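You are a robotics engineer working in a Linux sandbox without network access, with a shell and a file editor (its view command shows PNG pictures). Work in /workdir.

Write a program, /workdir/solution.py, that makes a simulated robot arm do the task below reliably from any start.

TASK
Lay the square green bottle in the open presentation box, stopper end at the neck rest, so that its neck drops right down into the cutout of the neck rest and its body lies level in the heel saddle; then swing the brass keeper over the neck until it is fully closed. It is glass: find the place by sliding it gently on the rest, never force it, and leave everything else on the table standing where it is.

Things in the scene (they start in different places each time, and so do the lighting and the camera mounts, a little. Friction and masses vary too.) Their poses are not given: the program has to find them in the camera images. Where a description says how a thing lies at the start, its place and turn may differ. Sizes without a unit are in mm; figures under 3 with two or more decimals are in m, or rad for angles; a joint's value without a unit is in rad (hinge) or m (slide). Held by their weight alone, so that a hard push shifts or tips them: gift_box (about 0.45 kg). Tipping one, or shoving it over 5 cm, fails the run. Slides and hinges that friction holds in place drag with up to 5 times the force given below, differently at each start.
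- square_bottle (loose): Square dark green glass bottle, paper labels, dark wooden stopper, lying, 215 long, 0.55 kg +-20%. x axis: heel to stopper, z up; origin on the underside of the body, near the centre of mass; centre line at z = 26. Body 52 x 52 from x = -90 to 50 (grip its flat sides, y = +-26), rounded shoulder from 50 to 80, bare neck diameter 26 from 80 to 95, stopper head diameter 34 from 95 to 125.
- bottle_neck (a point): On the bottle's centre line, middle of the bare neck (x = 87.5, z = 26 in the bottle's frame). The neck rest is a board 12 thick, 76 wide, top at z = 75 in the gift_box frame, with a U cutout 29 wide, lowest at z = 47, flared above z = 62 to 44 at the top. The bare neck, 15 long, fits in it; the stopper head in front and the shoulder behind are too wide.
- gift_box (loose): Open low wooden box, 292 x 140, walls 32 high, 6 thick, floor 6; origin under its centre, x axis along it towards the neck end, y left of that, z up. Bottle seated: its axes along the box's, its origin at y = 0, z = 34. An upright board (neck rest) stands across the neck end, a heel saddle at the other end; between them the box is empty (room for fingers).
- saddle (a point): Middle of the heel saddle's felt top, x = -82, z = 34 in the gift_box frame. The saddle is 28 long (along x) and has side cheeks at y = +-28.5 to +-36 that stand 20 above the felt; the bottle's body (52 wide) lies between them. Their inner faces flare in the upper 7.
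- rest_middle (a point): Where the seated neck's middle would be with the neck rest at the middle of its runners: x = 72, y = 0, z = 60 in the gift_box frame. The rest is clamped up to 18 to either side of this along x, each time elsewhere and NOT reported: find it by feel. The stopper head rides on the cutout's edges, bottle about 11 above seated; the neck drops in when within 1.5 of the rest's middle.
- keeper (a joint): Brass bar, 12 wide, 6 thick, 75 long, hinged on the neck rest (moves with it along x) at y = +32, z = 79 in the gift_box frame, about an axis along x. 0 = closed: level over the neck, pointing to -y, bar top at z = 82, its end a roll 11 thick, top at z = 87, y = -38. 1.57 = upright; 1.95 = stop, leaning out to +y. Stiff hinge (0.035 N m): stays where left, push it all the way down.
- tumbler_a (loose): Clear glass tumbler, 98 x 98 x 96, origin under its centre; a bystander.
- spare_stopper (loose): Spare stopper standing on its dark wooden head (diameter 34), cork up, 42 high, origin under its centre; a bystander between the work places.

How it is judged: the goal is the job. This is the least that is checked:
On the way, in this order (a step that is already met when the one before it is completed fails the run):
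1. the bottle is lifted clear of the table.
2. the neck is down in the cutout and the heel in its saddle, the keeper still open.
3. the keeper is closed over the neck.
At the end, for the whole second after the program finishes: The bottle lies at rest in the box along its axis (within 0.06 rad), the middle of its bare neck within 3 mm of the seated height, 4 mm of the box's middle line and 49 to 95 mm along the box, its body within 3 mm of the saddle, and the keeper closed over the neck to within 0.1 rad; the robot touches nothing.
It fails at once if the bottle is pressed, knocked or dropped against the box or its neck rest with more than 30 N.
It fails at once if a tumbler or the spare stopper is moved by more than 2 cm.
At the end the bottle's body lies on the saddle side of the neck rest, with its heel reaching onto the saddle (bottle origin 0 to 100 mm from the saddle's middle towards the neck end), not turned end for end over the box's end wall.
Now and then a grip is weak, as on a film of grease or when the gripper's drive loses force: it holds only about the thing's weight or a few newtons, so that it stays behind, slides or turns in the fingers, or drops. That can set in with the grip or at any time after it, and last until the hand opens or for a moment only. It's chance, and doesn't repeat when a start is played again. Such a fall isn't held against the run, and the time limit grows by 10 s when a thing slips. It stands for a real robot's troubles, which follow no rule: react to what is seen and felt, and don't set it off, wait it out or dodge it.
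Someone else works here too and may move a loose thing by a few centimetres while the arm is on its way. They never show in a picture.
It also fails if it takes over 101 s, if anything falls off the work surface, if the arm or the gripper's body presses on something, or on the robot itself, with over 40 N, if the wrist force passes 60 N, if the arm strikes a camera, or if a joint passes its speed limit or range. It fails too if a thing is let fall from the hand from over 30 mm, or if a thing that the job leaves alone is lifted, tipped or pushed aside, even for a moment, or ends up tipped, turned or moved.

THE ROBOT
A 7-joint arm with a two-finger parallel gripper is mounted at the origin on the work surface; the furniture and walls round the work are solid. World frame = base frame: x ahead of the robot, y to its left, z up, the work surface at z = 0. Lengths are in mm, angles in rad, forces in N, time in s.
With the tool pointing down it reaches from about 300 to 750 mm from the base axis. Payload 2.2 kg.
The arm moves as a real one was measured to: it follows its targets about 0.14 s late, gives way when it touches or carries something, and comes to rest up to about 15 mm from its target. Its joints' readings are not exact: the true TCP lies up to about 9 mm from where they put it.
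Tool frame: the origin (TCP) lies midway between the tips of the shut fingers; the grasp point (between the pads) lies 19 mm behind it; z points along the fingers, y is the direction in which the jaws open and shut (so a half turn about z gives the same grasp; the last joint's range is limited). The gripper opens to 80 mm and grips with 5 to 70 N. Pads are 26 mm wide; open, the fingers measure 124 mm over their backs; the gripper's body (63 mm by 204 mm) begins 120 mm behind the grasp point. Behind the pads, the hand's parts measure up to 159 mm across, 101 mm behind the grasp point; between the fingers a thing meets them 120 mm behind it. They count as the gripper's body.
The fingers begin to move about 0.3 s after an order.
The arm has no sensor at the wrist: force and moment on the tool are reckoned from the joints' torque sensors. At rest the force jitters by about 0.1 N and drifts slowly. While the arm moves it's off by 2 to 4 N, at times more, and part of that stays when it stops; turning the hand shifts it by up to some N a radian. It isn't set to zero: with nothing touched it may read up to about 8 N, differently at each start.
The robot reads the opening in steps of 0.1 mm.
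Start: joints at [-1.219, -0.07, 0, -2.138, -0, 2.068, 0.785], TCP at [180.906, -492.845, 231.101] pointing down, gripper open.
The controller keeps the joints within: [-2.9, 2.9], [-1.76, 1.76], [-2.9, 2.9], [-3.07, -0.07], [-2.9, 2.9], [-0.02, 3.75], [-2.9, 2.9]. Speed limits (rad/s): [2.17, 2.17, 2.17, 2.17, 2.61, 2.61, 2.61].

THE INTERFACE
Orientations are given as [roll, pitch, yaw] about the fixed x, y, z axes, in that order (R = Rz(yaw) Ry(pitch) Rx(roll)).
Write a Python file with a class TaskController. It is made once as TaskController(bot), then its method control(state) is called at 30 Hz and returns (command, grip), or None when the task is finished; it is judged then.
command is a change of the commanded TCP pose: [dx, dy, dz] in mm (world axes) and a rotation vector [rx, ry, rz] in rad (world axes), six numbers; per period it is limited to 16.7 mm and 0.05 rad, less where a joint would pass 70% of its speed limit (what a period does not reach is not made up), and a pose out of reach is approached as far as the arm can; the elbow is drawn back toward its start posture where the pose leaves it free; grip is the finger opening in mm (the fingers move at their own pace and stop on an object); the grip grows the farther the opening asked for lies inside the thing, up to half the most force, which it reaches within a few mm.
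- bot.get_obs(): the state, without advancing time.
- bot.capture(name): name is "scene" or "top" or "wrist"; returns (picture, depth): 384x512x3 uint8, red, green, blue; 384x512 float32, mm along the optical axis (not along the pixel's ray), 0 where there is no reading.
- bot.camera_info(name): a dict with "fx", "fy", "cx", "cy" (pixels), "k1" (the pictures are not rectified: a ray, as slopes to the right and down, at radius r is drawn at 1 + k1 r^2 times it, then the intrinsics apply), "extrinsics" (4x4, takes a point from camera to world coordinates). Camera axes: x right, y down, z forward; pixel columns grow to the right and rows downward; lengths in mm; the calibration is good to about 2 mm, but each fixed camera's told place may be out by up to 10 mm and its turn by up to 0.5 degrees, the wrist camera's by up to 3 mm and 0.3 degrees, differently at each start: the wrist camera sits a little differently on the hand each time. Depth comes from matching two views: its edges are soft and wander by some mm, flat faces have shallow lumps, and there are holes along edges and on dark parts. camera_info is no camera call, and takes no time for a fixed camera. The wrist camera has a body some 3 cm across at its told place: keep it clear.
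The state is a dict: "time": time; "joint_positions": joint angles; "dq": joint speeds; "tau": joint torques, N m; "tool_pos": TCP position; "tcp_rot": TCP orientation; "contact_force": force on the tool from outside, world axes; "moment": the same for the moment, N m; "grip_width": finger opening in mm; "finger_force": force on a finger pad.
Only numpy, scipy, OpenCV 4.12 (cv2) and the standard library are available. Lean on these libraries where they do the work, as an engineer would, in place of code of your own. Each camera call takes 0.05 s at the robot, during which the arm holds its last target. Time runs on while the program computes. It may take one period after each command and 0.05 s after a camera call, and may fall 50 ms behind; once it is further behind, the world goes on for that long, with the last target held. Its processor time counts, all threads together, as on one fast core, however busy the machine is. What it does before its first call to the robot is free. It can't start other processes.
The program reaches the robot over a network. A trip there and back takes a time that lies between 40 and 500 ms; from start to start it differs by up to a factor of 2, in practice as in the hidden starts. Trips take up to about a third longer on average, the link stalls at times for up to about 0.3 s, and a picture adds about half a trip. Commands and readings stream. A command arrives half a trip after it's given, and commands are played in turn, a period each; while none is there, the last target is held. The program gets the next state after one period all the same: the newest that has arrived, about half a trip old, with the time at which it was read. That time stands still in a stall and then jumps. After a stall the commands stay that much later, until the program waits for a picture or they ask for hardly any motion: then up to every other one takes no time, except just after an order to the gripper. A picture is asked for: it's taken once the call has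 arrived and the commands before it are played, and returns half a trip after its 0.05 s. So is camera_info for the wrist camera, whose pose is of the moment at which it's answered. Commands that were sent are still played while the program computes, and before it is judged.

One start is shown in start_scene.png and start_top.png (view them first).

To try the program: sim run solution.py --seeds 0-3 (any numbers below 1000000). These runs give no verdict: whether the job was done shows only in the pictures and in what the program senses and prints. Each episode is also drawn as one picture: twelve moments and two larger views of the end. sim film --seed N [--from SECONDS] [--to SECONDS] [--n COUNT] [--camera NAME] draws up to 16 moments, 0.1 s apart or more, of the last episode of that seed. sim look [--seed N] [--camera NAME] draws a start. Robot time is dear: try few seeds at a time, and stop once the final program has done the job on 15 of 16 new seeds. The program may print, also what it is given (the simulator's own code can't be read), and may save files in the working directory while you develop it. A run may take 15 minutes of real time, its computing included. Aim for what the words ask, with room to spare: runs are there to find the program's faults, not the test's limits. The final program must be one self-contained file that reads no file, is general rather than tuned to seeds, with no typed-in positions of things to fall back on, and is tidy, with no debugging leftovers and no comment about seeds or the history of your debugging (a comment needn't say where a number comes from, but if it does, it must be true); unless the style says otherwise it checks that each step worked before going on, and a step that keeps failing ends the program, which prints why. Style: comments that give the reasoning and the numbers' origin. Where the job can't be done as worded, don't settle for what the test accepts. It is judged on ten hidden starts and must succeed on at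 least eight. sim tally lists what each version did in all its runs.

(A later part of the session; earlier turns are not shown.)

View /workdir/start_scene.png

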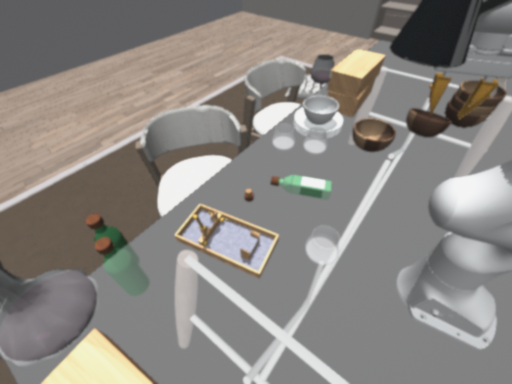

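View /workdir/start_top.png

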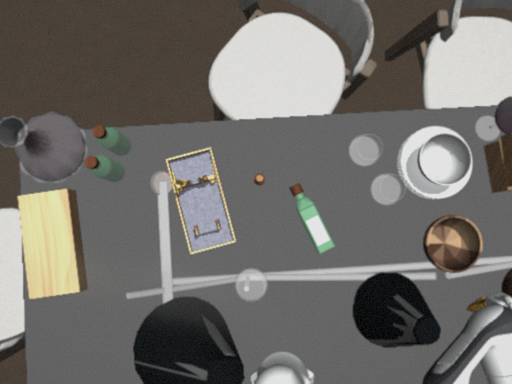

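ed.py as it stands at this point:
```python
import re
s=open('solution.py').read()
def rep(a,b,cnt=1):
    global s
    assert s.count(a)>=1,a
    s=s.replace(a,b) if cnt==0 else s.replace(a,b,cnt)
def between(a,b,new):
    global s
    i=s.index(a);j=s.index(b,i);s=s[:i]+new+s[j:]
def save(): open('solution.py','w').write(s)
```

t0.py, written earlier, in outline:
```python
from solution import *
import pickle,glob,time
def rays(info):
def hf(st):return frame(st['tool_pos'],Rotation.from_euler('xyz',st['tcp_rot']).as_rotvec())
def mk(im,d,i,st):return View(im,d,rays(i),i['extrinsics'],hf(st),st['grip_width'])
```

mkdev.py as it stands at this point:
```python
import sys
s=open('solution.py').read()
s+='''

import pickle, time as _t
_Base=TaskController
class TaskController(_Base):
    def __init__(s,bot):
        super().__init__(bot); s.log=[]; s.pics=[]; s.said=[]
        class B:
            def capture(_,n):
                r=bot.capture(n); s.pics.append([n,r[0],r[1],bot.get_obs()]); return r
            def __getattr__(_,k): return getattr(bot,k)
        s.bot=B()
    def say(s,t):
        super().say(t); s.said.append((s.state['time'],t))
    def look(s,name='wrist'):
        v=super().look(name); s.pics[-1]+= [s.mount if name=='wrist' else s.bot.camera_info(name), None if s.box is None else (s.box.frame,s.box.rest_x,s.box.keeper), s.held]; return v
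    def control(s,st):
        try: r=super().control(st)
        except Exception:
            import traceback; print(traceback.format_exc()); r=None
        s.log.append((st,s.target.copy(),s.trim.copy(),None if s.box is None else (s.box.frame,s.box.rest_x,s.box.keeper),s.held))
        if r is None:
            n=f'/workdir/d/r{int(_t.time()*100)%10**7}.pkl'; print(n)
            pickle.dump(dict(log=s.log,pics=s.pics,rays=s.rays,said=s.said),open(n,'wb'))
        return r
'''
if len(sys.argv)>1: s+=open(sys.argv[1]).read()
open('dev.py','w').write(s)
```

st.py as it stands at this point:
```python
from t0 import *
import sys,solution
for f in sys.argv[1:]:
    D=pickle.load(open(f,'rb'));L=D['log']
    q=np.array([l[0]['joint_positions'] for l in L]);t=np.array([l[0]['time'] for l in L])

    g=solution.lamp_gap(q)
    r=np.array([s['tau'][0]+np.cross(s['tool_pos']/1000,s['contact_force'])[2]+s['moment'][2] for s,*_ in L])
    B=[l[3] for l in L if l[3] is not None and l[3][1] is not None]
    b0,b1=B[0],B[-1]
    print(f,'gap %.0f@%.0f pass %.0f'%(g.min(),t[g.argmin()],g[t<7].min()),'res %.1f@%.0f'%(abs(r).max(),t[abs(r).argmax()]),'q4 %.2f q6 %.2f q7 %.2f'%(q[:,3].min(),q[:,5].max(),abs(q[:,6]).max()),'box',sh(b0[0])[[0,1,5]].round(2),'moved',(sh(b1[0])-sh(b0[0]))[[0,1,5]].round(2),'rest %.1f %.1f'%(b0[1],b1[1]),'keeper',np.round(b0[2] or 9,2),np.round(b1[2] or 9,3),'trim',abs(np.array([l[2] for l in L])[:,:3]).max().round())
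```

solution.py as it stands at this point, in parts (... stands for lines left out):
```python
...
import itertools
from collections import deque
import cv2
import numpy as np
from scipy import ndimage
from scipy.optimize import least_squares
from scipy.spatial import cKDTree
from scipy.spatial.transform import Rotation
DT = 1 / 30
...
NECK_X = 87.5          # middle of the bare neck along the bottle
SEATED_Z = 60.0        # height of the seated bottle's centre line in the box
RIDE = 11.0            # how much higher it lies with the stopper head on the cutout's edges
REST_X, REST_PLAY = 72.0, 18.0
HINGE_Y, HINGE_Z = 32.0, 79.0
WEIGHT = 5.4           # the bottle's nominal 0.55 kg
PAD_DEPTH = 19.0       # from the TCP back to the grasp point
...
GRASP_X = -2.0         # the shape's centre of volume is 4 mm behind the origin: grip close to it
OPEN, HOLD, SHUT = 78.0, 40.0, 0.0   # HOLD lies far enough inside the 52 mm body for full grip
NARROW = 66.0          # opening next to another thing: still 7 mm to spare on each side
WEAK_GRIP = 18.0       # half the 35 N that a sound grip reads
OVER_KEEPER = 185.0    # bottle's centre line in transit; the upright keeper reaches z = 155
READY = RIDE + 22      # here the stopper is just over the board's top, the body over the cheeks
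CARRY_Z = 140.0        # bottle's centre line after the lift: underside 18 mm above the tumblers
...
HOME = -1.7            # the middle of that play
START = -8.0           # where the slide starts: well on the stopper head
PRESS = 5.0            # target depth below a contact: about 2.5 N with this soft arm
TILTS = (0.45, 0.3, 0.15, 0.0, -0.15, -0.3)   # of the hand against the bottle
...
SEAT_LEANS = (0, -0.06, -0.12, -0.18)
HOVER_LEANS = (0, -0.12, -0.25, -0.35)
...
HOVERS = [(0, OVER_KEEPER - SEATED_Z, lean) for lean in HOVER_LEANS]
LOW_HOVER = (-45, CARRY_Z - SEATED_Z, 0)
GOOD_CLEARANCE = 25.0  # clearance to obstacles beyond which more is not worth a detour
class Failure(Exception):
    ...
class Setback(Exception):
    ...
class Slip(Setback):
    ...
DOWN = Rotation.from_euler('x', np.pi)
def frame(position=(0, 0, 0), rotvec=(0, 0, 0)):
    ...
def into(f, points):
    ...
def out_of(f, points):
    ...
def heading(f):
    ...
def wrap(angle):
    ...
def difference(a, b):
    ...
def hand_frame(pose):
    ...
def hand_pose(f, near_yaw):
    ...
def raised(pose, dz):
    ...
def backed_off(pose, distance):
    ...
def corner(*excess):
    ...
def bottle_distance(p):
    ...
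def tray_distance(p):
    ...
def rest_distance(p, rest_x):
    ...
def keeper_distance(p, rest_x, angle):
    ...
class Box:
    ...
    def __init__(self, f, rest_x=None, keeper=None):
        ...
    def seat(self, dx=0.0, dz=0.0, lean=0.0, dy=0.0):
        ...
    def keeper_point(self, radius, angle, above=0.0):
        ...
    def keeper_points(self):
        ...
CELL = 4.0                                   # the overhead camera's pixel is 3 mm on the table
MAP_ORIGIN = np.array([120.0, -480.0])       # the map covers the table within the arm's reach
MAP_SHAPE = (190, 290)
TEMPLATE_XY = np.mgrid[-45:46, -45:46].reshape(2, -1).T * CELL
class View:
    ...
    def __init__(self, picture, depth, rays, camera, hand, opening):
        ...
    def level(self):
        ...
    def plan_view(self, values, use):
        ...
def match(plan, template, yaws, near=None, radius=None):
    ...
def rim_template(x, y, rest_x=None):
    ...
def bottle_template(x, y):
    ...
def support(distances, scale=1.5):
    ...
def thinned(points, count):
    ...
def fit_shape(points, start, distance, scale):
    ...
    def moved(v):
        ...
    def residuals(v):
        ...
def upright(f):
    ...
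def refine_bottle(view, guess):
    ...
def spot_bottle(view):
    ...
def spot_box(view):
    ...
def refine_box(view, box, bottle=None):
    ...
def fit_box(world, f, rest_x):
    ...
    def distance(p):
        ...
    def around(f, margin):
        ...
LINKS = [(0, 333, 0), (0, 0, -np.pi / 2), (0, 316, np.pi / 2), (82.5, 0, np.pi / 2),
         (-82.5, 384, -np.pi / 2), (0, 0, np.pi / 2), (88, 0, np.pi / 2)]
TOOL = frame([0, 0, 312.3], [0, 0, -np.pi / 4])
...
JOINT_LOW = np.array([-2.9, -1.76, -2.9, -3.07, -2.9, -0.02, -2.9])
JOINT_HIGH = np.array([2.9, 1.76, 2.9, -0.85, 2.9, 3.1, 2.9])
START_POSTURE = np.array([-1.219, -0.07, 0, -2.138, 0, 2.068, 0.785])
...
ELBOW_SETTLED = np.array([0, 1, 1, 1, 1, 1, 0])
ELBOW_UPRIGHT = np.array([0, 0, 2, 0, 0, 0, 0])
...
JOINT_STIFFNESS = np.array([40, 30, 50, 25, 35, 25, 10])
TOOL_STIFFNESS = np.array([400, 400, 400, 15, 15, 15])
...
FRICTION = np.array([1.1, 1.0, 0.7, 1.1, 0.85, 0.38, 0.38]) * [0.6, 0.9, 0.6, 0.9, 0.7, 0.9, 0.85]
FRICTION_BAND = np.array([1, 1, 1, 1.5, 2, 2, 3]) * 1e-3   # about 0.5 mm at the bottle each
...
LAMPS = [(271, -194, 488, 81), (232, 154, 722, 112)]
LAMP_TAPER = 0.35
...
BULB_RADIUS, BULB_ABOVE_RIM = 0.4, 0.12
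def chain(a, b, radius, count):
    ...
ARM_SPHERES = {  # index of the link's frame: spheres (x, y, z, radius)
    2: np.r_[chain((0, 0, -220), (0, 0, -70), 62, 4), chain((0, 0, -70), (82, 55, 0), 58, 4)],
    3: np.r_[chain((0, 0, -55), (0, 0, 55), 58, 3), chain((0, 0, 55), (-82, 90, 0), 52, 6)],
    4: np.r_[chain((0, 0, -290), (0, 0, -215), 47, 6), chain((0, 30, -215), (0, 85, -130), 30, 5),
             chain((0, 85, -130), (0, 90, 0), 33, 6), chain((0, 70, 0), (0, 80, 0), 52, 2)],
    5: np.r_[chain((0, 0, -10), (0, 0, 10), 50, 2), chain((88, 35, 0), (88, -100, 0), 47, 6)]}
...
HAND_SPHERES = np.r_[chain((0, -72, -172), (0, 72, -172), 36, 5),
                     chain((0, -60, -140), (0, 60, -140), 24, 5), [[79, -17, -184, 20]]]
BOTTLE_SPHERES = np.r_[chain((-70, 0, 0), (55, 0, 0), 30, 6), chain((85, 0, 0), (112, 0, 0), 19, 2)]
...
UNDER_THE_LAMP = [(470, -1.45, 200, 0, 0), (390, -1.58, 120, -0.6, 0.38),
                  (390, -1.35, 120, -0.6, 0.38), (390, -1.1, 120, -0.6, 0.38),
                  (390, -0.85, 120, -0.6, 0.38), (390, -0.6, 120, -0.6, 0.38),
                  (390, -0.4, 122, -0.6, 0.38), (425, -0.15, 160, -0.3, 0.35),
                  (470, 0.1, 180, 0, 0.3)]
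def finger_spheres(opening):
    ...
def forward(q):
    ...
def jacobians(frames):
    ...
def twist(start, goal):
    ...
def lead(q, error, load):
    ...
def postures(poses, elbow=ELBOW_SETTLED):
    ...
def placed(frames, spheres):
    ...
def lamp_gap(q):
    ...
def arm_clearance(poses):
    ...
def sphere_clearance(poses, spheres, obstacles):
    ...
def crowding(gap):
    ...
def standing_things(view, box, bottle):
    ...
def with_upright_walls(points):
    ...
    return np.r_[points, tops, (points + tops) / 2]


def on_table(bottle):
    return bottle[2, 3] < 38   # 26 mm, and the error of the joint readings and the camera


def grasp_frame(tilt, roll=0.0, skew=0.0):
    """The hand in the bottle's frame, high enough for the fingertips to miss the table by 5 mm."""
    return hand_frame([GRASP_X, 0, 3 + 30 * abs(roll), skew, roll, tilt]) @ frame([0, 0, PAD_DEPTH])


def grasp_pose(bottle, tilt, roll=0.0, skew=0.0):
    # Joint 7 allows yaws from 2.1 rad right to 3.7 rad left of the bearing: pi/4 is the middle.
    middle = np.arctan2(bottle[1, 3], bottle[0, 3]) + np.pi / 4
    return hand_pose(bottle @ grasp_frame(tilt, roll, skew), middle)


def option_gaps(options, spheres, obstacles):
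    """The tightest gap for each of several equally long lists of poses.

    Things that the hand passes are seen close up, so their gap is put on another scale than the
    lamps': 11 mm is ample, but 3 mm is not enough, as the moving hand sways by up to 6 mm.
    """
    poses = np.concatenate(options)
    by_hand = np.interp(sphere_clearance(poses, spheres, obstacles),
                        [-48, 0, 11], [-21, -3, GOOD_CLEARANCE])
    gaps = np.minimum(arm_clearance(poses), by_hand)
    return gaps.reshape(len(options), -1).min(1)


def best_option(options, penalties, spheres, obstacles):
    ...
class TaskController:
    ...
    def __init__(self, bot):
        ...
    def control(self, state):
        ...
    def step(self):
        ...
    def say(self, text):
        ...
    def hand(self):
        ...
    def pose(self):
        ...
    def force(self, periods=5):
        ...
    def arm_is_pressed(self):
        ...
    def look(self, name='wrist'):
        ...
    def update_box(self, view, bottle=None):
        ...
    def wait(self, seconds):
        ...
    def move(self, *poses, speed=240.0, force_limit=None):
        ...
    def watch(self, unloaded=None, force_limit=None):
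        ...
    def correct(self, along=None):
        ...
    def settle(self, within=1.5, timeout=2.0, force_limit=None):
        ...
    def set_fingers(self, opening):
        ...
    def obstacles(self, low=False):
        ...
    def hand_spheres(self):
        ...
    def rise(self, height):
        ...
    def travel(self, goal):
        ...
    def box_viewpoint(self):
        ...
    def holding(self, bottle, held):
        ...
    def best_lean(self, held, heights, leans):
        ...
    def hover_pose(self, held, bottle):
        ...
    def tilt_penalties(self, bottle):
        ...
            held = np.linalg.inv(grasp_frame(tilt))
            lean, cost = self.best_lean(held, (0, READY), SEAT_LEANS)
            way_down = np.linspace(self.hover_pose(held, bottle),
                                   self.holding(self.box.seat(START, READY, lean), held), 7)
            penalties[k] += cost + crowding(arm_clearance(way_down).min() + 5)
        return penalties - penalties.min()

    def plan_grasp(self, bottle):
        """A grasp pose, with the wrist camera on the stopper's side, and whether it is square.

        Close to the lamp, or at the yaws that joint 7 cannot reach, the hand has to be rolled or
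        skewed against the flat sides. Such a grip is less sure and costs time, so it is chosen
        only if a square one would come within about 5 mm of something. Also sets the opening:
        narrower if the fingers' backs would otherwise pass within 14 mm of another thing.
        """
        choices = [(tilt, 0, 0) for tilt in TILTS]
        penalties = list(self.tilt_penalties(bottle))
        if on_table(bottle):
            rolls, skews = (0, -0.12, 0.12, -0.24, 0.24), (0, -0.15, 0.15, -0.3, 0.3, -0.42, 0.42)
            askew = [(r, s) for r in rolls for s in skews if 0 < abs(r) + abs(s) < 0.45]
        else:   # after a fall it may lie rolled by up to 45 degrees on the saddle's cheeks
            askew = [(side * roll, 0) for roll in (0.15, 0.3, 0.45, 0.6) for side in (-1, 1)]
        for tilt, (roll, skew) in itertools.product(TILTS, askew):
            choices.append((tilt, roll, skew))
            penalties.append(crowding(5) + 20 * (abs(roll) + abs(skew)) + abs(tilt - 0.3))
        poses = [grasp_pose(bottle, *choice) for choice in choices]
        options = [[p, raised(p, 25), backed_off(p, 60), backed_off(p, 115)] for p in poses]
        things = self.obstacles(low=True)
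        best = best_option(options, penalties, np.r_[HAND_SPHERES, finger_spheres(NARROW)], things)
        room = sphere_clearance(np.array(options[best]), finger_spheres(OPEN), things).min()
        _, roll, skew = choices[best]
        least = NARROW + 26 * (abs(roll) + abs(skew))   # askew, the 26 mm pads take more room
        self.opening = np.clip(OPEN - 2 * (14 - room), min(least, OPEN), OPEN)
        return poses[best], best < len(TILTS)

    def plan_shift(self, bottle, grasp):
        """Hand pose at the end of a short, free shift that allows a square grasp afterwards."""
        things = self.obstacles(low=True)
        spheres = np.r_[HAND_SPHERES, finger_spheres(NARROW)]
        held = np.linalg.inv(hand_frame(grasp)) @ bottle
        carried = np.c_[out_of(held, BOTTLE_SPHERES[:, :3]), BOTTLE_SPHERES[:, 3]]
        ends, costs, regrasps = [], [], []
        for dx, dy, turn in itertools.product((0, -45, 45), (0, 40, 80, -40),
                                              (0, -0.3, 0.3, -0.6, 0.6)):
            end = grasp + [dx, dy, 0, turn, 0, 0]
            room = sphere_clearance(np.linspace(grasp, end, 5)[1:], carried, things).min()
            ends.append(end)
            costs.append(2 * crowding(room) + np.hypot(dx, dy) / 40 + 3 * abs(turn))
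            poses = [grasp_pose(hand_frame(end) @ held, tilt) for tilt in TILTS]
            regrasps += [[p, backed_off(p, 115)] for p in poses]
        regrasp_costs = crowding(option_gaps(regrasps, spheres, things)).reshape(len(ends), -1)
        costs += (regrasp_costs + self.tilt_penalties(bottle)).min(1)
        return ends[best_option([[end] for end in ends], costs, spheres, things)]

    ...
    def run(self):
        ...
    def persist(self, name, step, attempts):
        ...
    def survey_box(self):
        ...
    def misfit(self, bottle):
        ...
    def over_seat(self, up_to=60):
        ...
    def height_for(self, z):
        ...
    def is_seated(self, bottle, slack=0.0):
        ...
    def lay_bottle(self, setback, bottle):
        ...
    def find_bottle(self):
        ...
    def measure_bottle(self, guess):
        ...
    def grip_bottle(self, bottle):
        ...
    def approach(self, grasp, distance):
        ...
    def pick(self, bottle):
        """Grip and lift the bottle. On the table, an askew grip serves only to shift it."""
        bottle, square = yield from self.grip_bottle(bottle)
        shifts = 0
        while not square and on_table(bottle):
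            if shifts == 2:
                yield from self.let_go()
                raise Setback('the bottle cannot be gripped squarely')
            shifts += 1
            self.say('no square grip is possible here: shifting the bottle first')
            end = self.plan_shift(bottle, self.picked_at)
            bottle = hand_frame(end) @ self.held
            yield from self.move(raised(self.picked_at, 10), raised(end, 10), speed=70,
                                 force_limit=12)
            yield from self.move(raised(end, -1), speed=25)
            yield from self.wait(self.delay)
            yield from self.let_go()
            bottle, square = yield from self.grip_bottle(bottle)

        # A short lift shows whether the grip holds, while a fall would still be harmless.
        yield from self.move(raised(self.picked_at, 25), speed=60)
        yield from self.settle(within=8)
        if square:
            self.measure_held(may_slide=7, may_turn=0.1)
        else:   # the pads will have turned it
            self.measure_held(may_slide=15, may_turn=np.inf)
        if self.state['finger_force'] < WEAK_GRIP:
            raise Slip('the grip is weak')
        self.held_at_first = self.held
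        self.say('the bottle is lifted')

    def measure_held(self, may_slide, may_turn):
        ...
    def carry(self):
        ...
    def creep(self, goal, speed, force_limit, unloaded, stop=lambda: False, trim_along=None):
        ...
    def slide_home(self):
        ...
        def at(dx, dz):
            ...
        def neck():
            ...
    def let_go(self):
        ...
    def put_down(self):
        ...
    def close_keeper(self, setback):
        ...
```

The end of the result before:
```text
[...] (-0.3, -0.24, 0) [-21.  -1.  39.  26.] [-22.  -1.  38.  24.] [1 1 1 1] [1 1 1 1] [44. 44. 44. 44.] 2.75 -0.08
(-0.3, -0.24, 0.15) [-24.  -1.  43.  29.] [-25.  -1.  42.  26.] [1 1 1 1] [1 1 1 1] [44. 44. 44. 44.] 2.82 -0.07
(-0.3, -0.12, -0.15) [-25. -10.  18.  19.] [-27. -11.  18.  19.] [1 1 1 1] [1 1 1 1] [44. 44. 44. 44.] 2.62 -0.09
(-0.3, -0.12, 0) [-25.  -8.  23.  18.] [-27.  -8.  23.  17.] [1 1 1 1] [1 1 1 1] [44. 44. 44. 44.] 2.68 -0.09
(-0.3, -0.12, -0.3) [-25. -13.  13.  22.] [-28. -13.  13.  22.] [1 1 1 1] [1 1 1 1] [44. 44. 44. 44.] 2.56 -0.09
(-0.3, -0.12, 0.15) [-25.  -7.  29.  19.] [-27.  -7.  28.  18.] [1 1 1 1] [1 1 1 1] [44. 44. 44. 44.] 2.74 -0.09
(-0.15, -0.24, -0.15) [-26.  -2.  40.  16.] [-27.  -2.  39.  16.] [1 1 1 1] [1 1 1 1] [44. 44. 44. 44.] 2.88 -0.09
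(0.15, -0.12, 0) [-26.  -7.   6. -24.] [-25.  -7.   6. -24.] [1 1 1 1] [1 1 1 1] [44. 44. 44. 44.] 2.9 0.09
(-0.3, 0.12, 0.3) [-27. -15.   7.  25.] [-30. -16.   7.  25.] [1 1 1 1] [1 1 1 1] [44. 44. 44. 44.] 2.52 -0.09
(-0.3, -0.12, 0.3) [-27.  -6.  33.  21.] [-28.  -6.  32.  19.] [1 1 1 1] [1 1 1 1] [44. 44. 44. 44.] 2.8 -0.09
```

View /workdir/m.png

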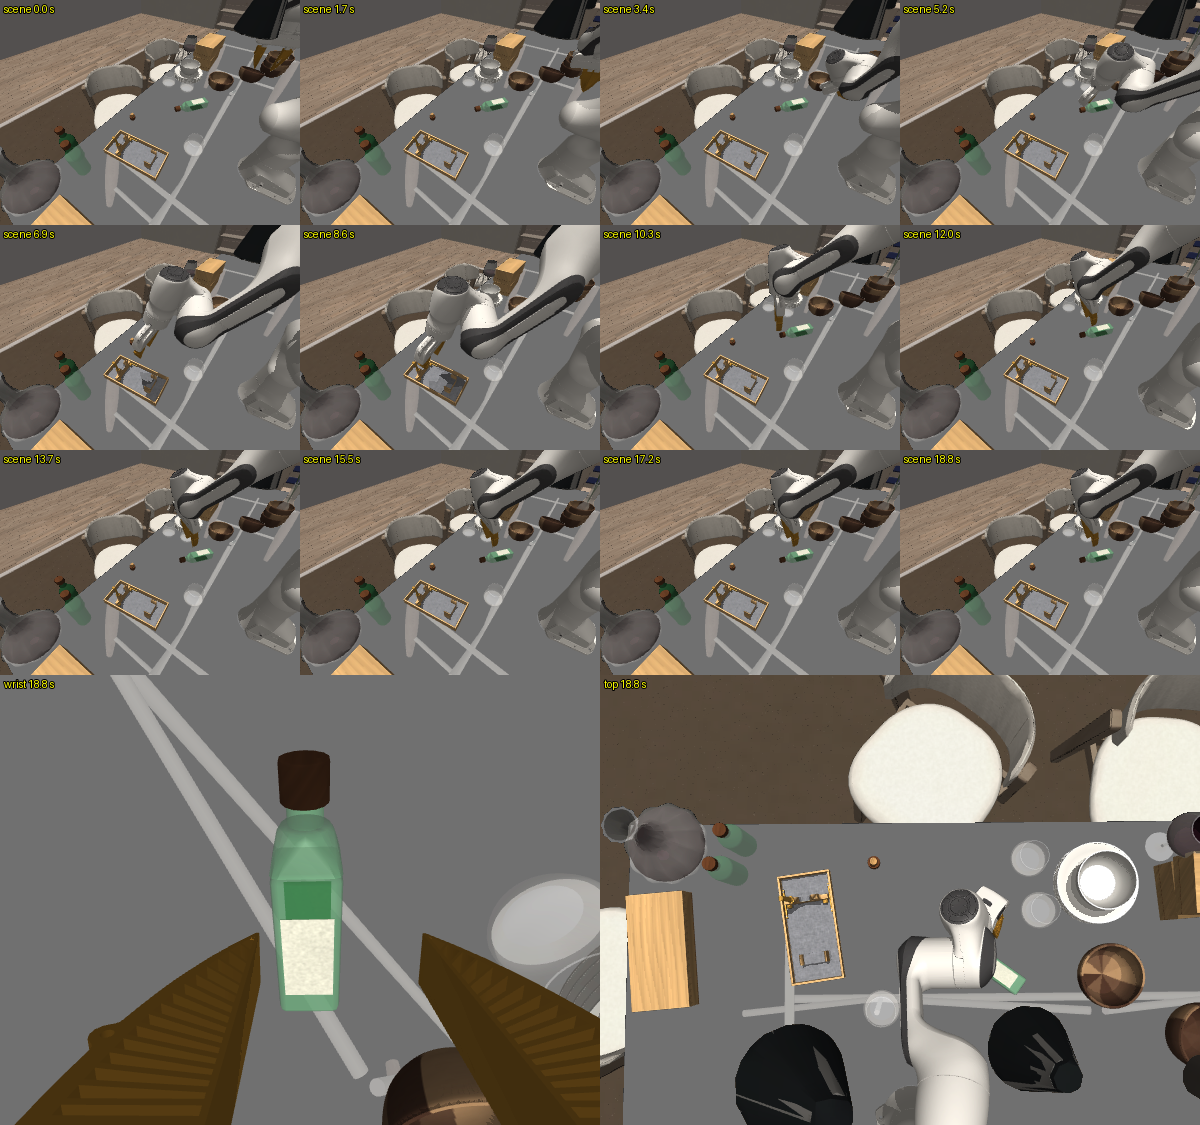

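```bash
cd /workdir && cp solution.py sol_v26.py && cat > e19.py <<'EOF'
from ed import *
between("def grasp_frame(", "def option_gaps(", '''def grasp_frame(tilt, roll=0.0, skew=0.0, along=0.0):
    """The hand in the bottle's frame, high enough for the fingertips to miss the table by 5 mm."""
    pads = hand_frame([GRASP_X + along, 0, 3 + 30 * abs(roll), skew, roll, tilt])
    return pads @ frame([0, 0, PAD_DEPTH])


def grasp_pose(bottle, *grasp):
    # Joint 7 allows yaws from 2.1 rad right to 3.7 rad left of the bearing: pi/4 is the middle.
    middle = np.arctan2(bottle[1, 3], bottle[0, 3]) + np.pi / 4
    return hand_pose(bottle @ grasp_frame(*grasp), middle)


def makeshift_grasps(bottle):
    """(tilt, roll, skew, along) of the grasps to fall back on where no square one fits."""
    if not on_table(bottle):   # after a fall it may lie rolled by up to 45 degrees on the cheeks
        rolls = [side * roll for roll in (0.15, 0.3, 0.45, 0.6) for side in (-1, 1)]
        return list(itertools.product(TILTS, rolls, [0], [0]))
    # 35 mm along, the 26 mm pads are still wholly on the flat sides.
    grasps = itertools.product((0.7, 0.45, 0.2, 0, -0.25, -0.5, -0.7), (0, -0.12, 0.12, -0.24, 0.24),
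                               (0, -0.2, 0.2, -0.42, 0.42), (0, -35, 35))
    return [g for g in grasps if abs(g[1]) + abs(g[2]) < 0.45]


''')
between("    def plan_grasp(", "    def plan_shift(", '''    def plan_grasp(self, bottle):
        """A grasp pose, with the wrist camera on the stopper's side, and whether it is square.

        Close to the lamp, or at the yaws that joint 7 cannot reach, the hand has to take the
        bottle off its middle, steeply tilted or askew. Such a grip is less sure and costs time,
        so it is chosen only if a square one would come within about 5 mm of something.
        Also sets the opening: narrower if the fingers would pass within 14 mm of another thing.
        """
        def ways_in(grasps):
            poses = [grasp_pose(bottle, *grasp) for grasp in grasps]
            return [[p, raised(p, 25), backed_off(p, 60), backed_off(p, 115)] for p in poses]

        things = self.obstacles(low=True)
        spheres = np.r_[HAND_SPHERES, finger_spheres(NARROW)]
        grasps = [(tilt, 0, 0, 0) for tilt in TILTS]
        options, penalties = ways_in(grasps), list(self.tilt_penalties(bottle))
        if (crowding(option_gaps(options, spheres, things)) + penalties).min() > crowding(5):
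            makeshift = makeshift_grasps(bottle)
            grasps += makeshift
            options += ways_in(makeshift)
            penalties += [crowding(5) + 2 + 20 * (abs(roll) + abs(skew)) + 3 * abs(tilt - 0.2)
                          + abs(along) / 25 for tilt, roll, skew, along in makeshift]
        best = best_option(options, penalties, spheres, things)
        room = sphere_clearance(np.array(options[best]), finger_spheres(OPEN), things).min()
        _, roll, skew, _ = grasps[best]
        least = NARROW + 26 * (abs(roll) + abs(skew))   # askew, the 26 mm pads take more room
        self.opening = np.clip(OPEN - 2 * (14 - room), min(least, OPEN), OPEN)
        return options[best][0], best < len(TILTS)

''')
rep("On the table, an askew grip serves only to shift it.","On the table, a makeshift grip serves only to shift it.")
rep("""itertools.product((0, -45, 45), (0, 40, 80, -40),""","""itertools.product((0, -45, 45), (0, 40, 80, 120, -40),""")
save()
EOF
python3 e19.py; cat > an45.py <<'EOF'
import numpy as np,time,pickle,solution as N,sol_v26 as O
from t0 import sh
rng=np.random.default_rng(0)
B=[(393,-213,.97),(675,-163,-2.87)]+[(rng.uniform(390,690),rng.uniform(-215,-60),rng.uniform(-np.pi,np.pi)) for _ in range(70)]
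res={O:[],N:[]}
for x,y,yaw in B:
  line='%4.0f %4.0f %5.2f'%(x,y,yaw)
  for S in(O,N):
    c=S.TaskController(None);c.clutter=np.array([[900.,900,10]]);c.box=S.Box(S.frame([520,250,0]),72,1.8);b=S.frame([x,y,26],[0,0,yaw]);g=[];txt=''
    t=time.process_time()
    try:
      for k in range(3):
        p,sq=c.plan_grasp(b);g.append(S.arm_clearance(np.array([p,S.raised(p,25),S.backed_off(p,60),S.backed_off(p,115)])).min())
        if k==0:t=time.process_time()-t;txt='t%.2f r%.2f x%.0f'%(p[5],p[4],S.into(b,S.backed_off(p,19)[:3])[0])
        if sq:break
        e=c.plan_shift(b,p);g[-1]=min(g[-1],S.arm_clearance(np.linspace(p,e,5)).min(),S.arm_clearance(S.backed_off(e,60)[None])[0]);b=S.hand_frame(e)@np.linalg.inv(S.hand_frame(p))@b
    except S.Setback:g.append(-99)
    res[S].append((min(g),len(g)));line+=' | %-16s %-20s %.1fs'%(np.round(g),txt,t if t<20 else 0)
  if res[O][-1][1]>1 or res[N][-1][1]>1 or res[O][-1][0]<5:print(line)
for S in res:r=np.array(res[S]);print((r[:,0]<-12).mean(),(r[:,0]<0).mean(),(r[:,0]<5).mean(),np.bincount(r[:,1].astype(int)))
EOF
python3 an45.py
```

```text
 393 -213  0.97 | [-99]                                 0.9s | [23. 30.]        t-0.70 r-0.00 x-2    0.3s
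 675 -163 -2.87 | [-5. 26.]        t-0.30 r0.24 x-2     0.2s | [-0. 19.]        t-0.25 r0.24 x33     0.3s
 581 -173 -2.88 | [ 9. 24.]        t-0.00 r0.24 x-2     0.2s | [11. 23.]        t0.20 r0.24 x33      0.3s
 671  -89 -3.12 | [26. 25.]        t-0.30 r0.24 x-2     0.2s | [24. 30.]        t-0.25 r0.12 x33     0.3s
 647 -210  1.44 | [-8. 25.]        t-0.30 r-0.24 x-2    0.2s | [20. 21.]        t-0.70 r-0.00 x33    0.3s
 480 -149 -2.96 | [4.]             t0.30 r0.00 x-2      0.2s | [4.]             t0.30 r0.00 x-2      0.3s
 575 -156  3.12 | [17. 20.]        t-0.00 r0.24 x-2     0.2s | [17. 22.]        t-0.00 r0.24 x-2     0.3s
 684 -109  0.95 | [13. 17.]        t-0.30 r-0.24 x-2    0.2s | [19. 21.]        t-0.50 r-0.12 x-2    0.3s
 597 -155 -2.29 | [ 7. 26.]        t0.30 r-0.00 x-2     0.2s | [ 5. 37.]        t-0.00 r0.24 x-2     0.3s
 568 -163 -0.68 | [27. 22.]        t0.30 r-0.24 x-2     0.2s | [23. 22.]        t0.20 r-0.24 x-2     0.3s
 657 -180  0.77 | [-5. 24.]        t-0.30 r-0.24 x-2    0.2s | [-1000.    19.]  t-0.70 r-0.24 x33    0.3s
 491 -192 -0.31 | [ 0. 19.]        t-0.15 r-0.24 x-2    0.2s | [ 4. 29.]        t-0.25 r-0.24 x-2    0.3s
 629 -179 -2.81 | [-3. 22.]        t-0.00 r0.24 x-2     0.2s | [-1. 27.]        t-0.00 r0.24 x33     0.3s
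 511 -184 -2.57 | [20. 31.]        t0.30 r0.24 x-2      0.2s | [22. 24.]        t0.20 r0.24 x-37     0.3s
 675 -144  1.62 | [ 8. 21.]        t-0.30 r-0.24 x-2    0.2s | [32. 21.]        t-0.70 r0.00 x-2     0.3s
 670 -197  1.44 | [-9. 20.]        t-0.30 r-0.24 x-2    0.2s | [22. 28.]        t-0.70 r0.00 x33     0.3s
 668  -65 -3.05 | [19. 24.]        t-0.30 r0.12 x-2     0.2s | [4.]             t-0.30 r0.00 x-2     0.4s
 637 -141 -1.68 | [4.]             t0.30 r-0.00 x-2     0.2s | [4.]             t0.30 r-0.00 x-2     0.4s
 552 -146  2.71 | [27. 22.]        t-0.15 r0.24 x-2     0.2s | [20. 28.]        t-0.00 r0.24 x-2     0.3s
 493 -148  2.93 | [24. 30.]        t0.15 r0.24 x-2      0.2s | [22. 30.]        t0.20 r0.24 x-2      0.3s
 656 -180 -2.36 | [-99]                                 0.0s | [-99]                                 0.0s
 678 -158  0.33 | [-5. 26.]        t0.30 r-0.24 x-2     0.2s | [-1. 25.]        t0.20 r-0.24 x-37    0.3s
 393 -158 -2.65 | [27. 37.]        t0.45 r0.24 x-2      0.2s | [19. 37.]        t0.45 r-0.00 x-37    0.4s
 673 -195  2.29 | [-99]                                 0.0s | [20. 20.]        t-0.50 r-0.00 x33    0.4s
 408 -156 -0.44 | [ 3. 23.]        t0.15 r-0.24 x-2     0.2s | [21. 27.]        t0.20 r-0.24 x-37    0.4s
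 483 -173  2.28 | [ 9. 22.]        t-0.30 r0.24 x-2     0.3s | [21. 25.]        t-0.70 r0.12 x33     0.3s
 688 -166 -1.99 | [-4. 21.]        t0.45 r-0.00 x-2     0.2s | [12. 22.]        t0.70 r-0.12 x33     0.4s
 654  -89  1.05 | [18. 26.]        t-0.30 r-0.12 x-2    0.2s | [22. 25.]        t-0.50 r-0.00 x-2    0.3s
 648 -177 -2.25 | [-99]                                 0.0s | [-9. 33.]        t-0.00 r0.24 x-37    0.3s
 564 -185  0.16 | [ 9. 22.]        t-0.15 r-0.24 x-2    0.2s | [13. 32.]        t-0.25 r-0.24 x-37   0.3s
 547 -201  3.03 | [-0. 15.]        t-0.00 r0.24 x-2     0.2s | [ 6. 31.]        t0.20 r0.24 x33      0.4s
 561 -214  1.71 | [-6.]            t-0.30 r0.00 x-2     0.2s | [26. 21.]        t-0.70 r0.00 x-2     0.4s
0.05555555555555555 0.18055555555555555 0.2361111111111111 [ 0 47 25]
0.027777777777777776 0.08333333333333333 0.1388888888888889 [ 0 44 28]
```

```bash
cd /workdir && cat > e20.py <<'EOF'
from ed import *
rep("""        return ends[best_option([[end] for end in ends], costs, spheres, things)]""",
"""        options = [[(grasp + end) / 2, end, backed_off(end, 60)] for end in ends]
        return ends[best_option(options, costs, spheres, things)]""")
rep("""    grasps = itertools.product((0.7, 0.45, 0.2, 0, -0.25, -0.5, -0.7), (0, -0.12, 0.12, -0.24, 0.24),
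                               (0, -0.2, 0.2, -0.42, 0.42), (0, -35, 35))""",
"""    grasps = itertools.product((0.7, 0.45, 0.2, 0, -0.25, -0.5, -0.7),
                               (0, -0.12, 0.12, -0.24, 0.24),
                               (0, -0.2, 0.2, -0.42, 0.42), (0, -35, 35))""")
save()
EOF
python3 e20.py; python3 an45.py | tail -2; awk 'length>100{print FNR": "length}' solution.py; python3 mkdev.py x2.py; sim run dev.py --seeds 306,14,53 > o.txt 2>&1; grep -v drawn o.txt; python3 st.py $(grep -o 'd/r.*pkl' o.txt); sim tally dev.py| tail -1
```

```text
0.05555555555555555 0.18055555555555555 0.2361111111111111 [ 0 47 25]
0.013888888888888888 0.06944444444444445 0.125 [ 0 44 28]
seed 306: ran (60.55 s, 3.48 s of it while the program computed)
  peaks (forces smoothed over 0.04 s; joint_speed as a share of its limit): {'wrist_N': 9.17, 'joint_speed': 0.46}; upsets: ['square_bottle was moved 31 mm at 3.4 s']
  printed:
    [ 17.3 s] no square grip is possible here: shifting the bottle first
    [ 30.1 s] the bottle is lifted
    [ 47.6 s] the bottle is seated
    [ 59.0 s] done: the bottle is seated and the keeper closed
    /workdir/d/r2759288.pkl
seed 14: ran (60.68 s, 3.27 s of it while the program computed)
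  peaks (forces smoothed over 0.04 s; joint_speed as a share of its limit): {'wrist_N': 7.35, 'joint_speed': 0.52}
  printed:
    [ 18.3 s] no square grip is possible here: shifting the bottle first
    [ 33.1 s] the bottle is lifted
    [ 49.6 s] the bottle is seated
    [ 59.1 s] done: the bottle is seated and the keeper closed
    /workdir/d/r2759320.pkl
seed 53: ran (62.74 s, 3.29 s of it while the program computed)
  peaks (forces smoothed over 0.04 s; joint_speed as a share of its limit): {'wrist_N': 8.0, 'joint_speed': 0.54}
  printed:
    [ 18.9 s] no square grip is possible here: shifting the bottle first
    [ 31.6 s] the bottle is lifted
    [ 50.2 s] the bottle is seated
    [ 61.1 s] done: the bottle is seated and the keeper closed
    /workdir/d/r2761191.pkl
3 run
d/r2759288.pkl gap 9@49 pass 18 res 3.9@49 q4 -2.92 q6 2.67 q7 1.81 box [490.79 273.42   0.18] moved [-1.92  0.15 -0.  ] rest 74.0 74.0 keeper 1.68 0.005 trim 6.0
d/r2759320.pkl gap 3@16 pass 20 res 3.1@18 q4 -2.92 q6 2.92 q7 2.79 box [601.38 164.85   0.18] moved [-1.08  0.43  0.  ] rest 74.0 74.0 keeper 1.85 -0.01 trim 6.0
d/r2761191.pkl gap 10@19 pass 25 res 4.2@24 q4 -2.92 q6 2.91 q7 2.75 box [580.15 257.27   0.22] moved [-2.3  -0.11  0.  ] rest 81.5 81.5 keeper 1.72 -0.01 trim 9.0
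version 28, dev.py as it stands: 3 runs, on seeds 14,53,306; peak wrist force 9 N, highest fall 0 mm, largest shift of a thing to be left alone 0 mm
```

```bash
cd /workdir && sim run solution.py --seeds 400-407 2>&1 | grep -v -e drawn -e printed; sim tally | tail -1
```

```text
seed 400: ran (65.38 s, 3.17 s of it while the program computed)
  peaks (forces smoothed over 0.04 s; joint_speed as a share of its limit): {'wrist_N': 11.46, 'joint_speed': 0.53}
    [ 19.5 s] no square grip is possible here: shifting the bottle first
    [ 34.1 s] the bottle is lifted
    [ 51.4 s] the bottle is seated
    [ 63.8 s] done: the bottle is seated and the keeper closed
seed 401: ran (51.32 s, 2.35 s of it while the program computed)
  peaks (forces smoothed over 0.04 s; joint_speed as a share of its limit): {'wrist_N': 11.62, 'joint_speed': 0.45}; upsets: ['square_bottle was moved 19 mm at 10.9 s']
    [ 21.7 s] the bottle is lifted
    [ 39.3 s] the bottle is seated
    [ 49.8 s] done: the bottle is seated and the keeper closed
seed 402: ran (52.5 s, 2.03 s of it while the program computed)
  peaks (forces smoothed over 0.04 s; joint_speed as a share of its limit): {'wrist_N': 9.34, 'joint_speed': 0.49}; upsets: ['square_bottle was moved 20 mm at 4.6 s']
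    [ 20.6 s] the bottle is lifted
    [ 39.2 s] the bottle is seated
    [ 51.0 s] done: the bottle is seated and the keeper closed
seed 403: ran (45.58 s, 2.08 s of it while the program computed)
  peaks (forces smoothed over 0.04 s; joint_speed as a share of its limit): {'wrist_N': 7.3, 'joint_speed': 0.55}; upsets: ['square_bottle was moved 28 mm at 4.6 s']
    [ 17.0 s] the bottle is lifted
    [ 32.6 s] the bottle is seated
    [ 44.1 s] done: the bottle is seated and the keeper closed
seed 404: ran (47.66 s, 2.24 s of it while the program computed)
  peaks (forces smoothed over 0.04 s; joint_speed as a share of its limit): {'wrist_N': 8.38, 'joint_speed': 0.46}; upsets: ['square_bottle was moved 27 mm at 9.3 s']
    [ 18.3 s] the bottle is lifted
    [ 35.4 s] the bottle is seated
    [ 46.1 s] done: the bottle is seated and the keeper closed
seed 405: ran (47.85 s, 2.0 s of it while the program computed)
  peaks (forces smoothed over 0.04 s; joint_speed as a share of its limit): {'wrist_N': 8.25, 'joint_speed': 0.52}
    [ 18.5 s] the bottle is lifted
    [ 35.9 s] the bottle is seated
    [ 46.4 s] done: the bottle is seated and the keeper closed
seed 406: ran (45.78 s, 2.03 s of it while the program computed)
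  peaks (forces smoothed over 0.04 s; joint_speed as a share of its limit): {'wrist_N': 10.99, 'joint_speed': 0.49}
    [ 17.7 s] the bottle is lifted
    [ 33.4 s] the bottle is seated
    [ 44.3 s] done: the bottle is seated and the keeper closed
seed 407: ran (47.2 s, 2.01 s of it while the program computed)
  peaks (forces smoothed over 0.04 s; joint_speed as a share of its limit): {'wrist_N': 6.91, 'joint_speed': 0.5}
    [ 19.6 s] the bottle is lifted
    [ 36.0 s] the bottle is seated
    [ 45.7 s] done: the bottle is seated and the keeper closed
8 run
version 29, solution.py as it stands: 8 runs, on seeds 400-407; peak wrist force 12 N, highest fall 0 mm, largest shift of a thing to be left alone 0 mm
```

```bash
cd /workdir && sim run solution.py --seeds 408-415 2>&1 | grep -v -e drawn -e printed; sim tally; python3 -c "
import cv2,numpy as np,glob
T=[]
for s in range(400,416):
    im=cv2.imread(glob.glob(f'pics/film_*_{s}.png')[0])[675:,100:500].copy();cv2.putText(im,str(s),(5,40),0,1,(0,255,255),2);T.append(im)
cv2.imwrite('m.png',np.vstack([np.hstack(T[i:i+4]) for i in range(0,16,4)]))"
```

View /workdir/m.png

```text
seed 408: ran (49.53 s, 2.05 s of it while the program computed)
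  peaks (forces smoothed over 0.04 s; joint_speed as a share of its limit): {'wrist_N': 8.71, 'joint_speed': 0.48}; upsets: ['square_bottle was moved 26 mm at 5.4 s']
    [ 19.7 s] the bottle is lifted
    [ 37.2 s] the bottle is seated
    [ 48.0 s] done: the bottle is seated and the keeper closed
seed 409: ran (61.83 s, 3.03 s of it while the program computed)
  peaks (forces smoothed over 0.04 s; joint_speed as a share of its limit): {'wrist_N': 9.24, 'joint_speed': 0.46}
    [ 18.5 s] laying the bottle in: the bottle has slid 30 mm and 0.01 rad in the fingers
    [ 31.5 s] the bottle is lifted
    [ 49.5 s] the bottle is seated
    [ 60.3 s] done: the bottle is seated and the keeper closed
seed 410: ran (44.96 s, 2.07 s of it while the program computed)
  peaks (forces smoothed over 0.04 s; joint_speed as a share of its limit): {'wrist_N': 8.66, 'joint_speed': 0.52}
    [ 17.6 s] the bottle is lifted
    [ 33.4 s] the bottle is seated
    [ 43.5 s] done: the bottle is seated and the keeper closed
seed 411: ran (49.68 s, 2.32 s of it while the program computed)
  peaks (forces smoothed over 0.04 s; joint_speed as a share of its limit): {'wrist_N': 8.34, 'joint_speed': 0.52}; upsets: ['square_bottle was moved 29 mm at 4.8 s']
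    [ 20.2 s] the bottle is lifted
    [ 36.0 s] the bottle is seated
    [ 48.2 s] done: the bottle is seated and the keeper closed
seed 412: ran (45.63 s, 2.02 s of it while the program computed)
  peaks (forces smoothed over 0.04 s; joint_speed as a share of its limit): {'wrist_N': 7.0, 'joint_speed': 0.51}
    [ 18.8 s] the bottle is lifted
    [ 34.4 s] the bottle is seated
    [ 44.1 s] done: the bottle is seated and the keeper closed
seed 413: ran (49.28 s, 2.31 s of it while the program computed)
  peaks (forces smoothed over 0.04 s; joint_speed as a share of its limit): {'wrist_N': 7.62, 'joint_speed': 0.52}; upsets: ['square_bottle was moved 29 mm at 9.1 s']
    [ 19.8 s] the bottle is lifted
    [ 37.0 s] the bottle is seated
    [ 47.8 s] done: the bottle is seated and the keeper closed
seed 414: ran (48.03 s, 2.04 s of it while the program computed)
  peaks (forces smoothed over 0.04 s; joint_speed as a share of its limit): {'wrist_N': 6.3, 'joint_speed': 0.5}
    [ 19.1 s] the bottle is lifted
    [ 35.8 s] the bottle is seated
    [ 46.5 s] done: the bottle is seated and the keeper closed
seed 415: ran (44.57 s, 1.97 s of it while the program computed)
  peaks (forces smoothed over 0.04 s; joint_speed as a share of its limit): {'wrist_N': 7.8, 'joint_speed': 0.51}
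    [ 17.7 s] the bottle is lifted
    [ 33.7 s] the bottle is seated
    [ 43.1 s] done: the bottle is seated and the keeper closed
8 run
versions 1-17: 42 runs
version 18, dev3.py: 1 runs, on seeds 52; peak wrist force 17 N, highest fall 14 mm, largest shift of a thing to be left alone 0 mm
version 19, dev2.py: 2 runs, on seeds 53-54; peak wrist force 8 N, highest fall 85 mm, largest shift of a thing to be left alone 0 mm
version 20, dev3.py: 2 runs, on seeds 52,55; peak wrist force 11 N, highest fall 14 mm, largest shift of a thing to be left alone 0 mm
version 21, dev.py: 3 runs, on seeds 54,56-57; peak wrist force 15 N, highest fall 92 mm, largest shift of a thing to be left alone 0 mm
version 22, dev.py: 2 runs, on seeds 56-57; peak wrist force 10 N, highest fall 78 mm, largest shift of a thing to be left alone 0 mm
version 23, solution.py: 16 runs, on seeds 200-215; peak wrist force 15 N, highest fall 0 mm, largest shift of a thing to be left alone 3 mm
version 24, dev.py: 2 runs, on seeds 210,212; peak wrist force 10 N, highest fall 0 mm, largest shift of a thing to be left alone 2 mm
version 25, dev.py: 4 runs, on seeds 52,54,210,212; peak wrist force 14 N, highest fall 0 mm, largest shift of a thing to be left alone 0 mm
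version 26, solution.py: 8 runs, on seeds 300-307; peak wrist force 10 N, highest fall 0 mm, largest shift of a thing to be left alone 0 mm
version 27, dev.py: 1 runs, on seeds 306; peak wrist force 2 N, highest fall 0 mm, largest shift of a thing to be left alone 0 mm
version 28, dev.py: 3 runs, on seeds 14,53,306; peak wrist force 9 N, highest fall 0 mm, largest shift of a thing to be left alone 0 mm
version 29, solution.py as it stands: 16 runs, on seeds 400-415; peak wrist force 12 N, highest fall 0 mm, largest shift of a thing to be left alone 0 mm
```

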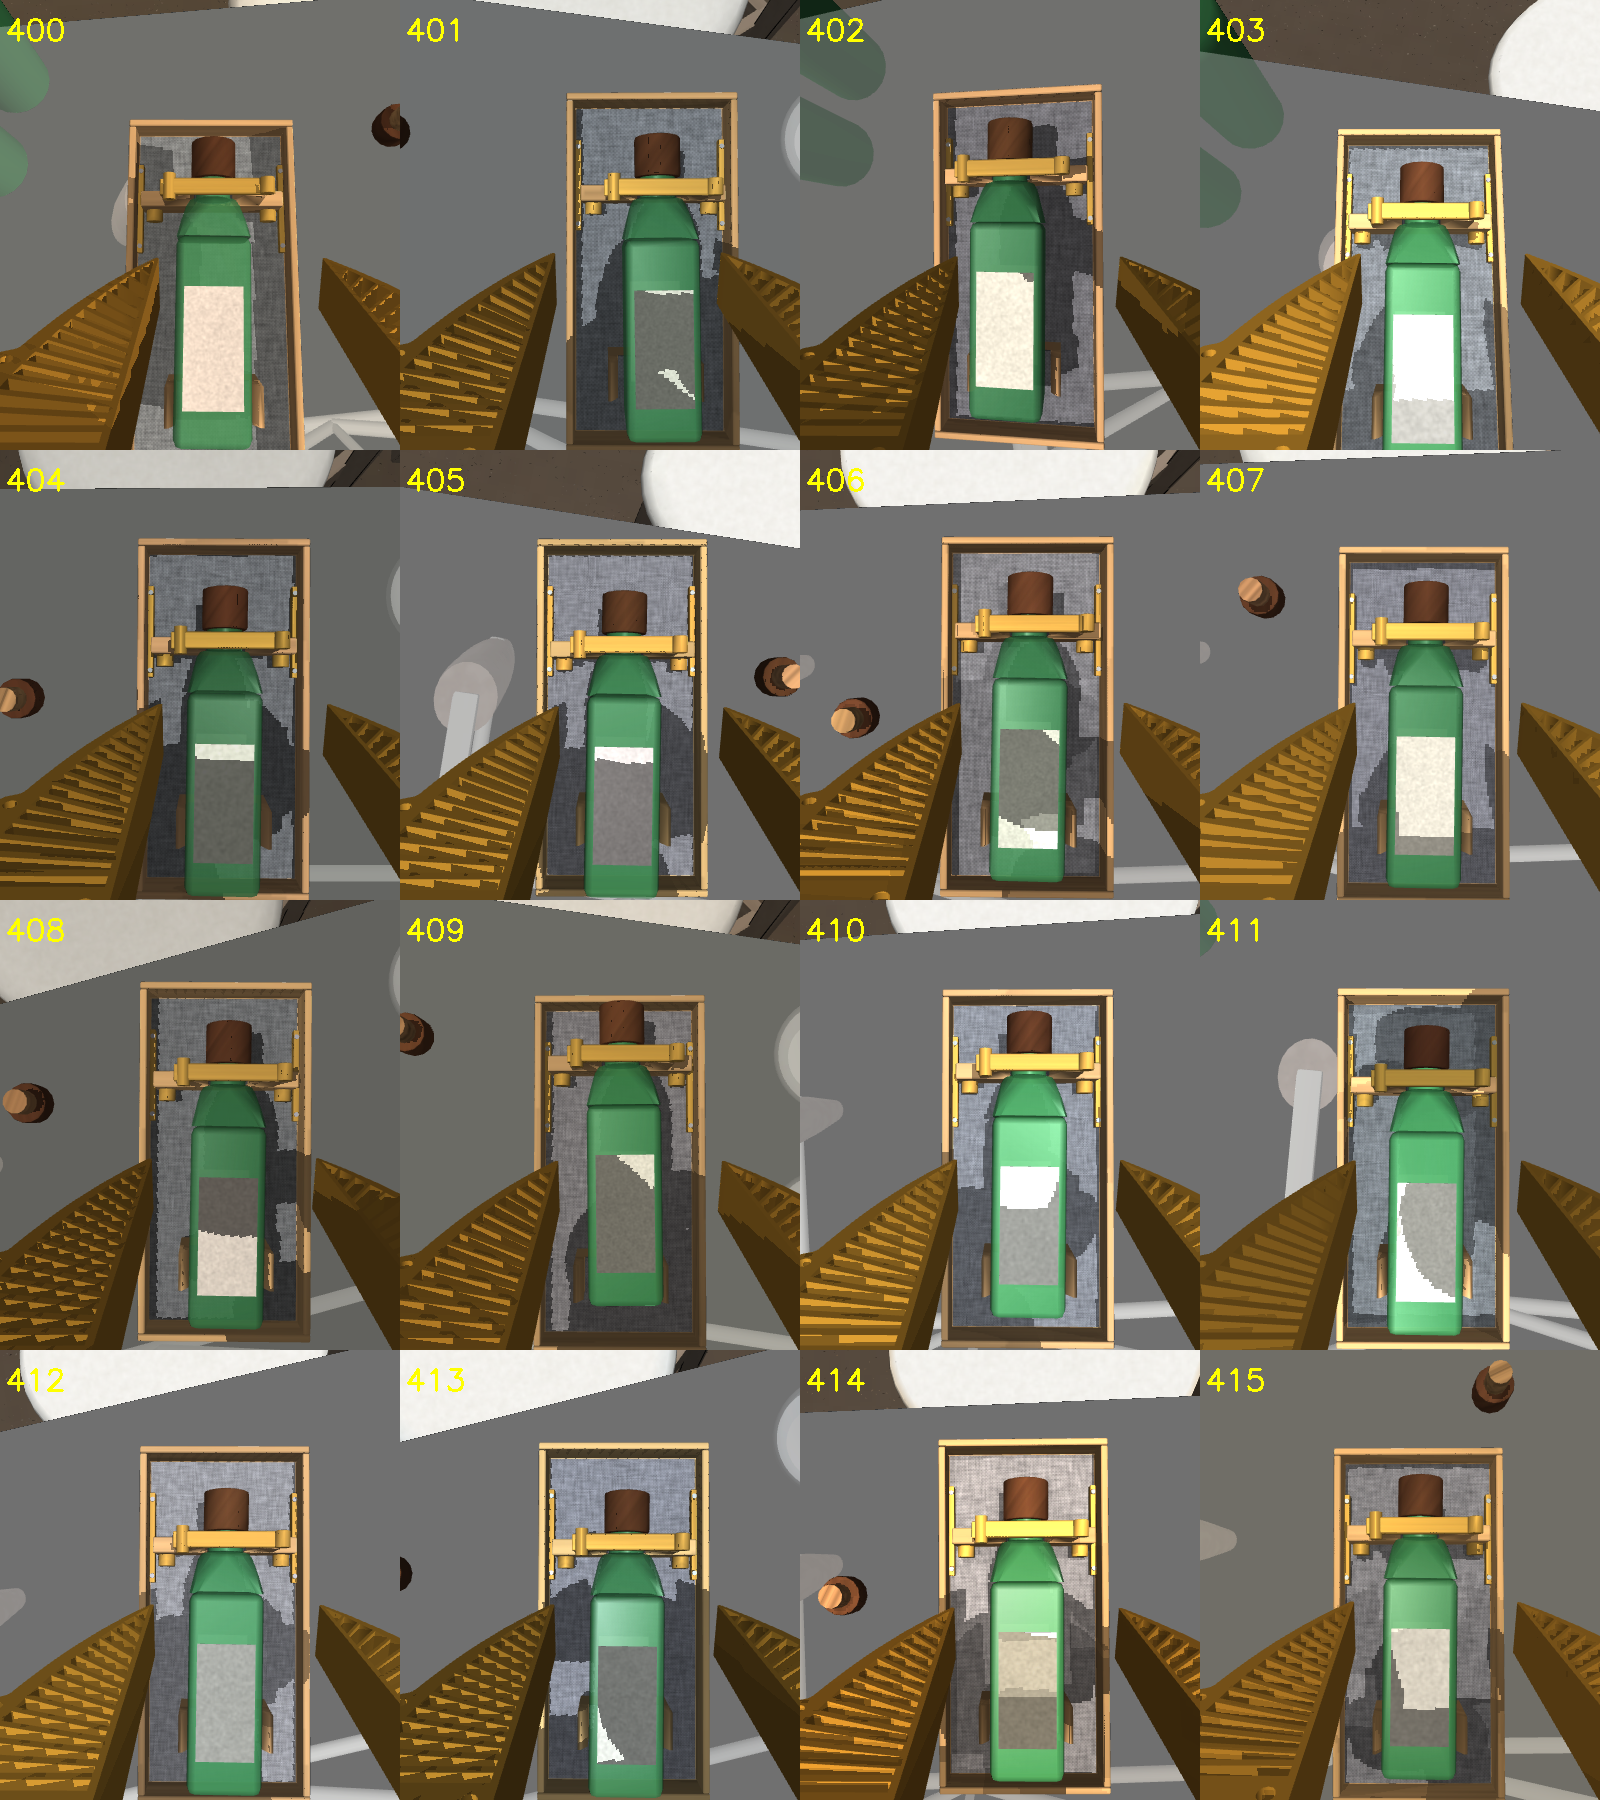

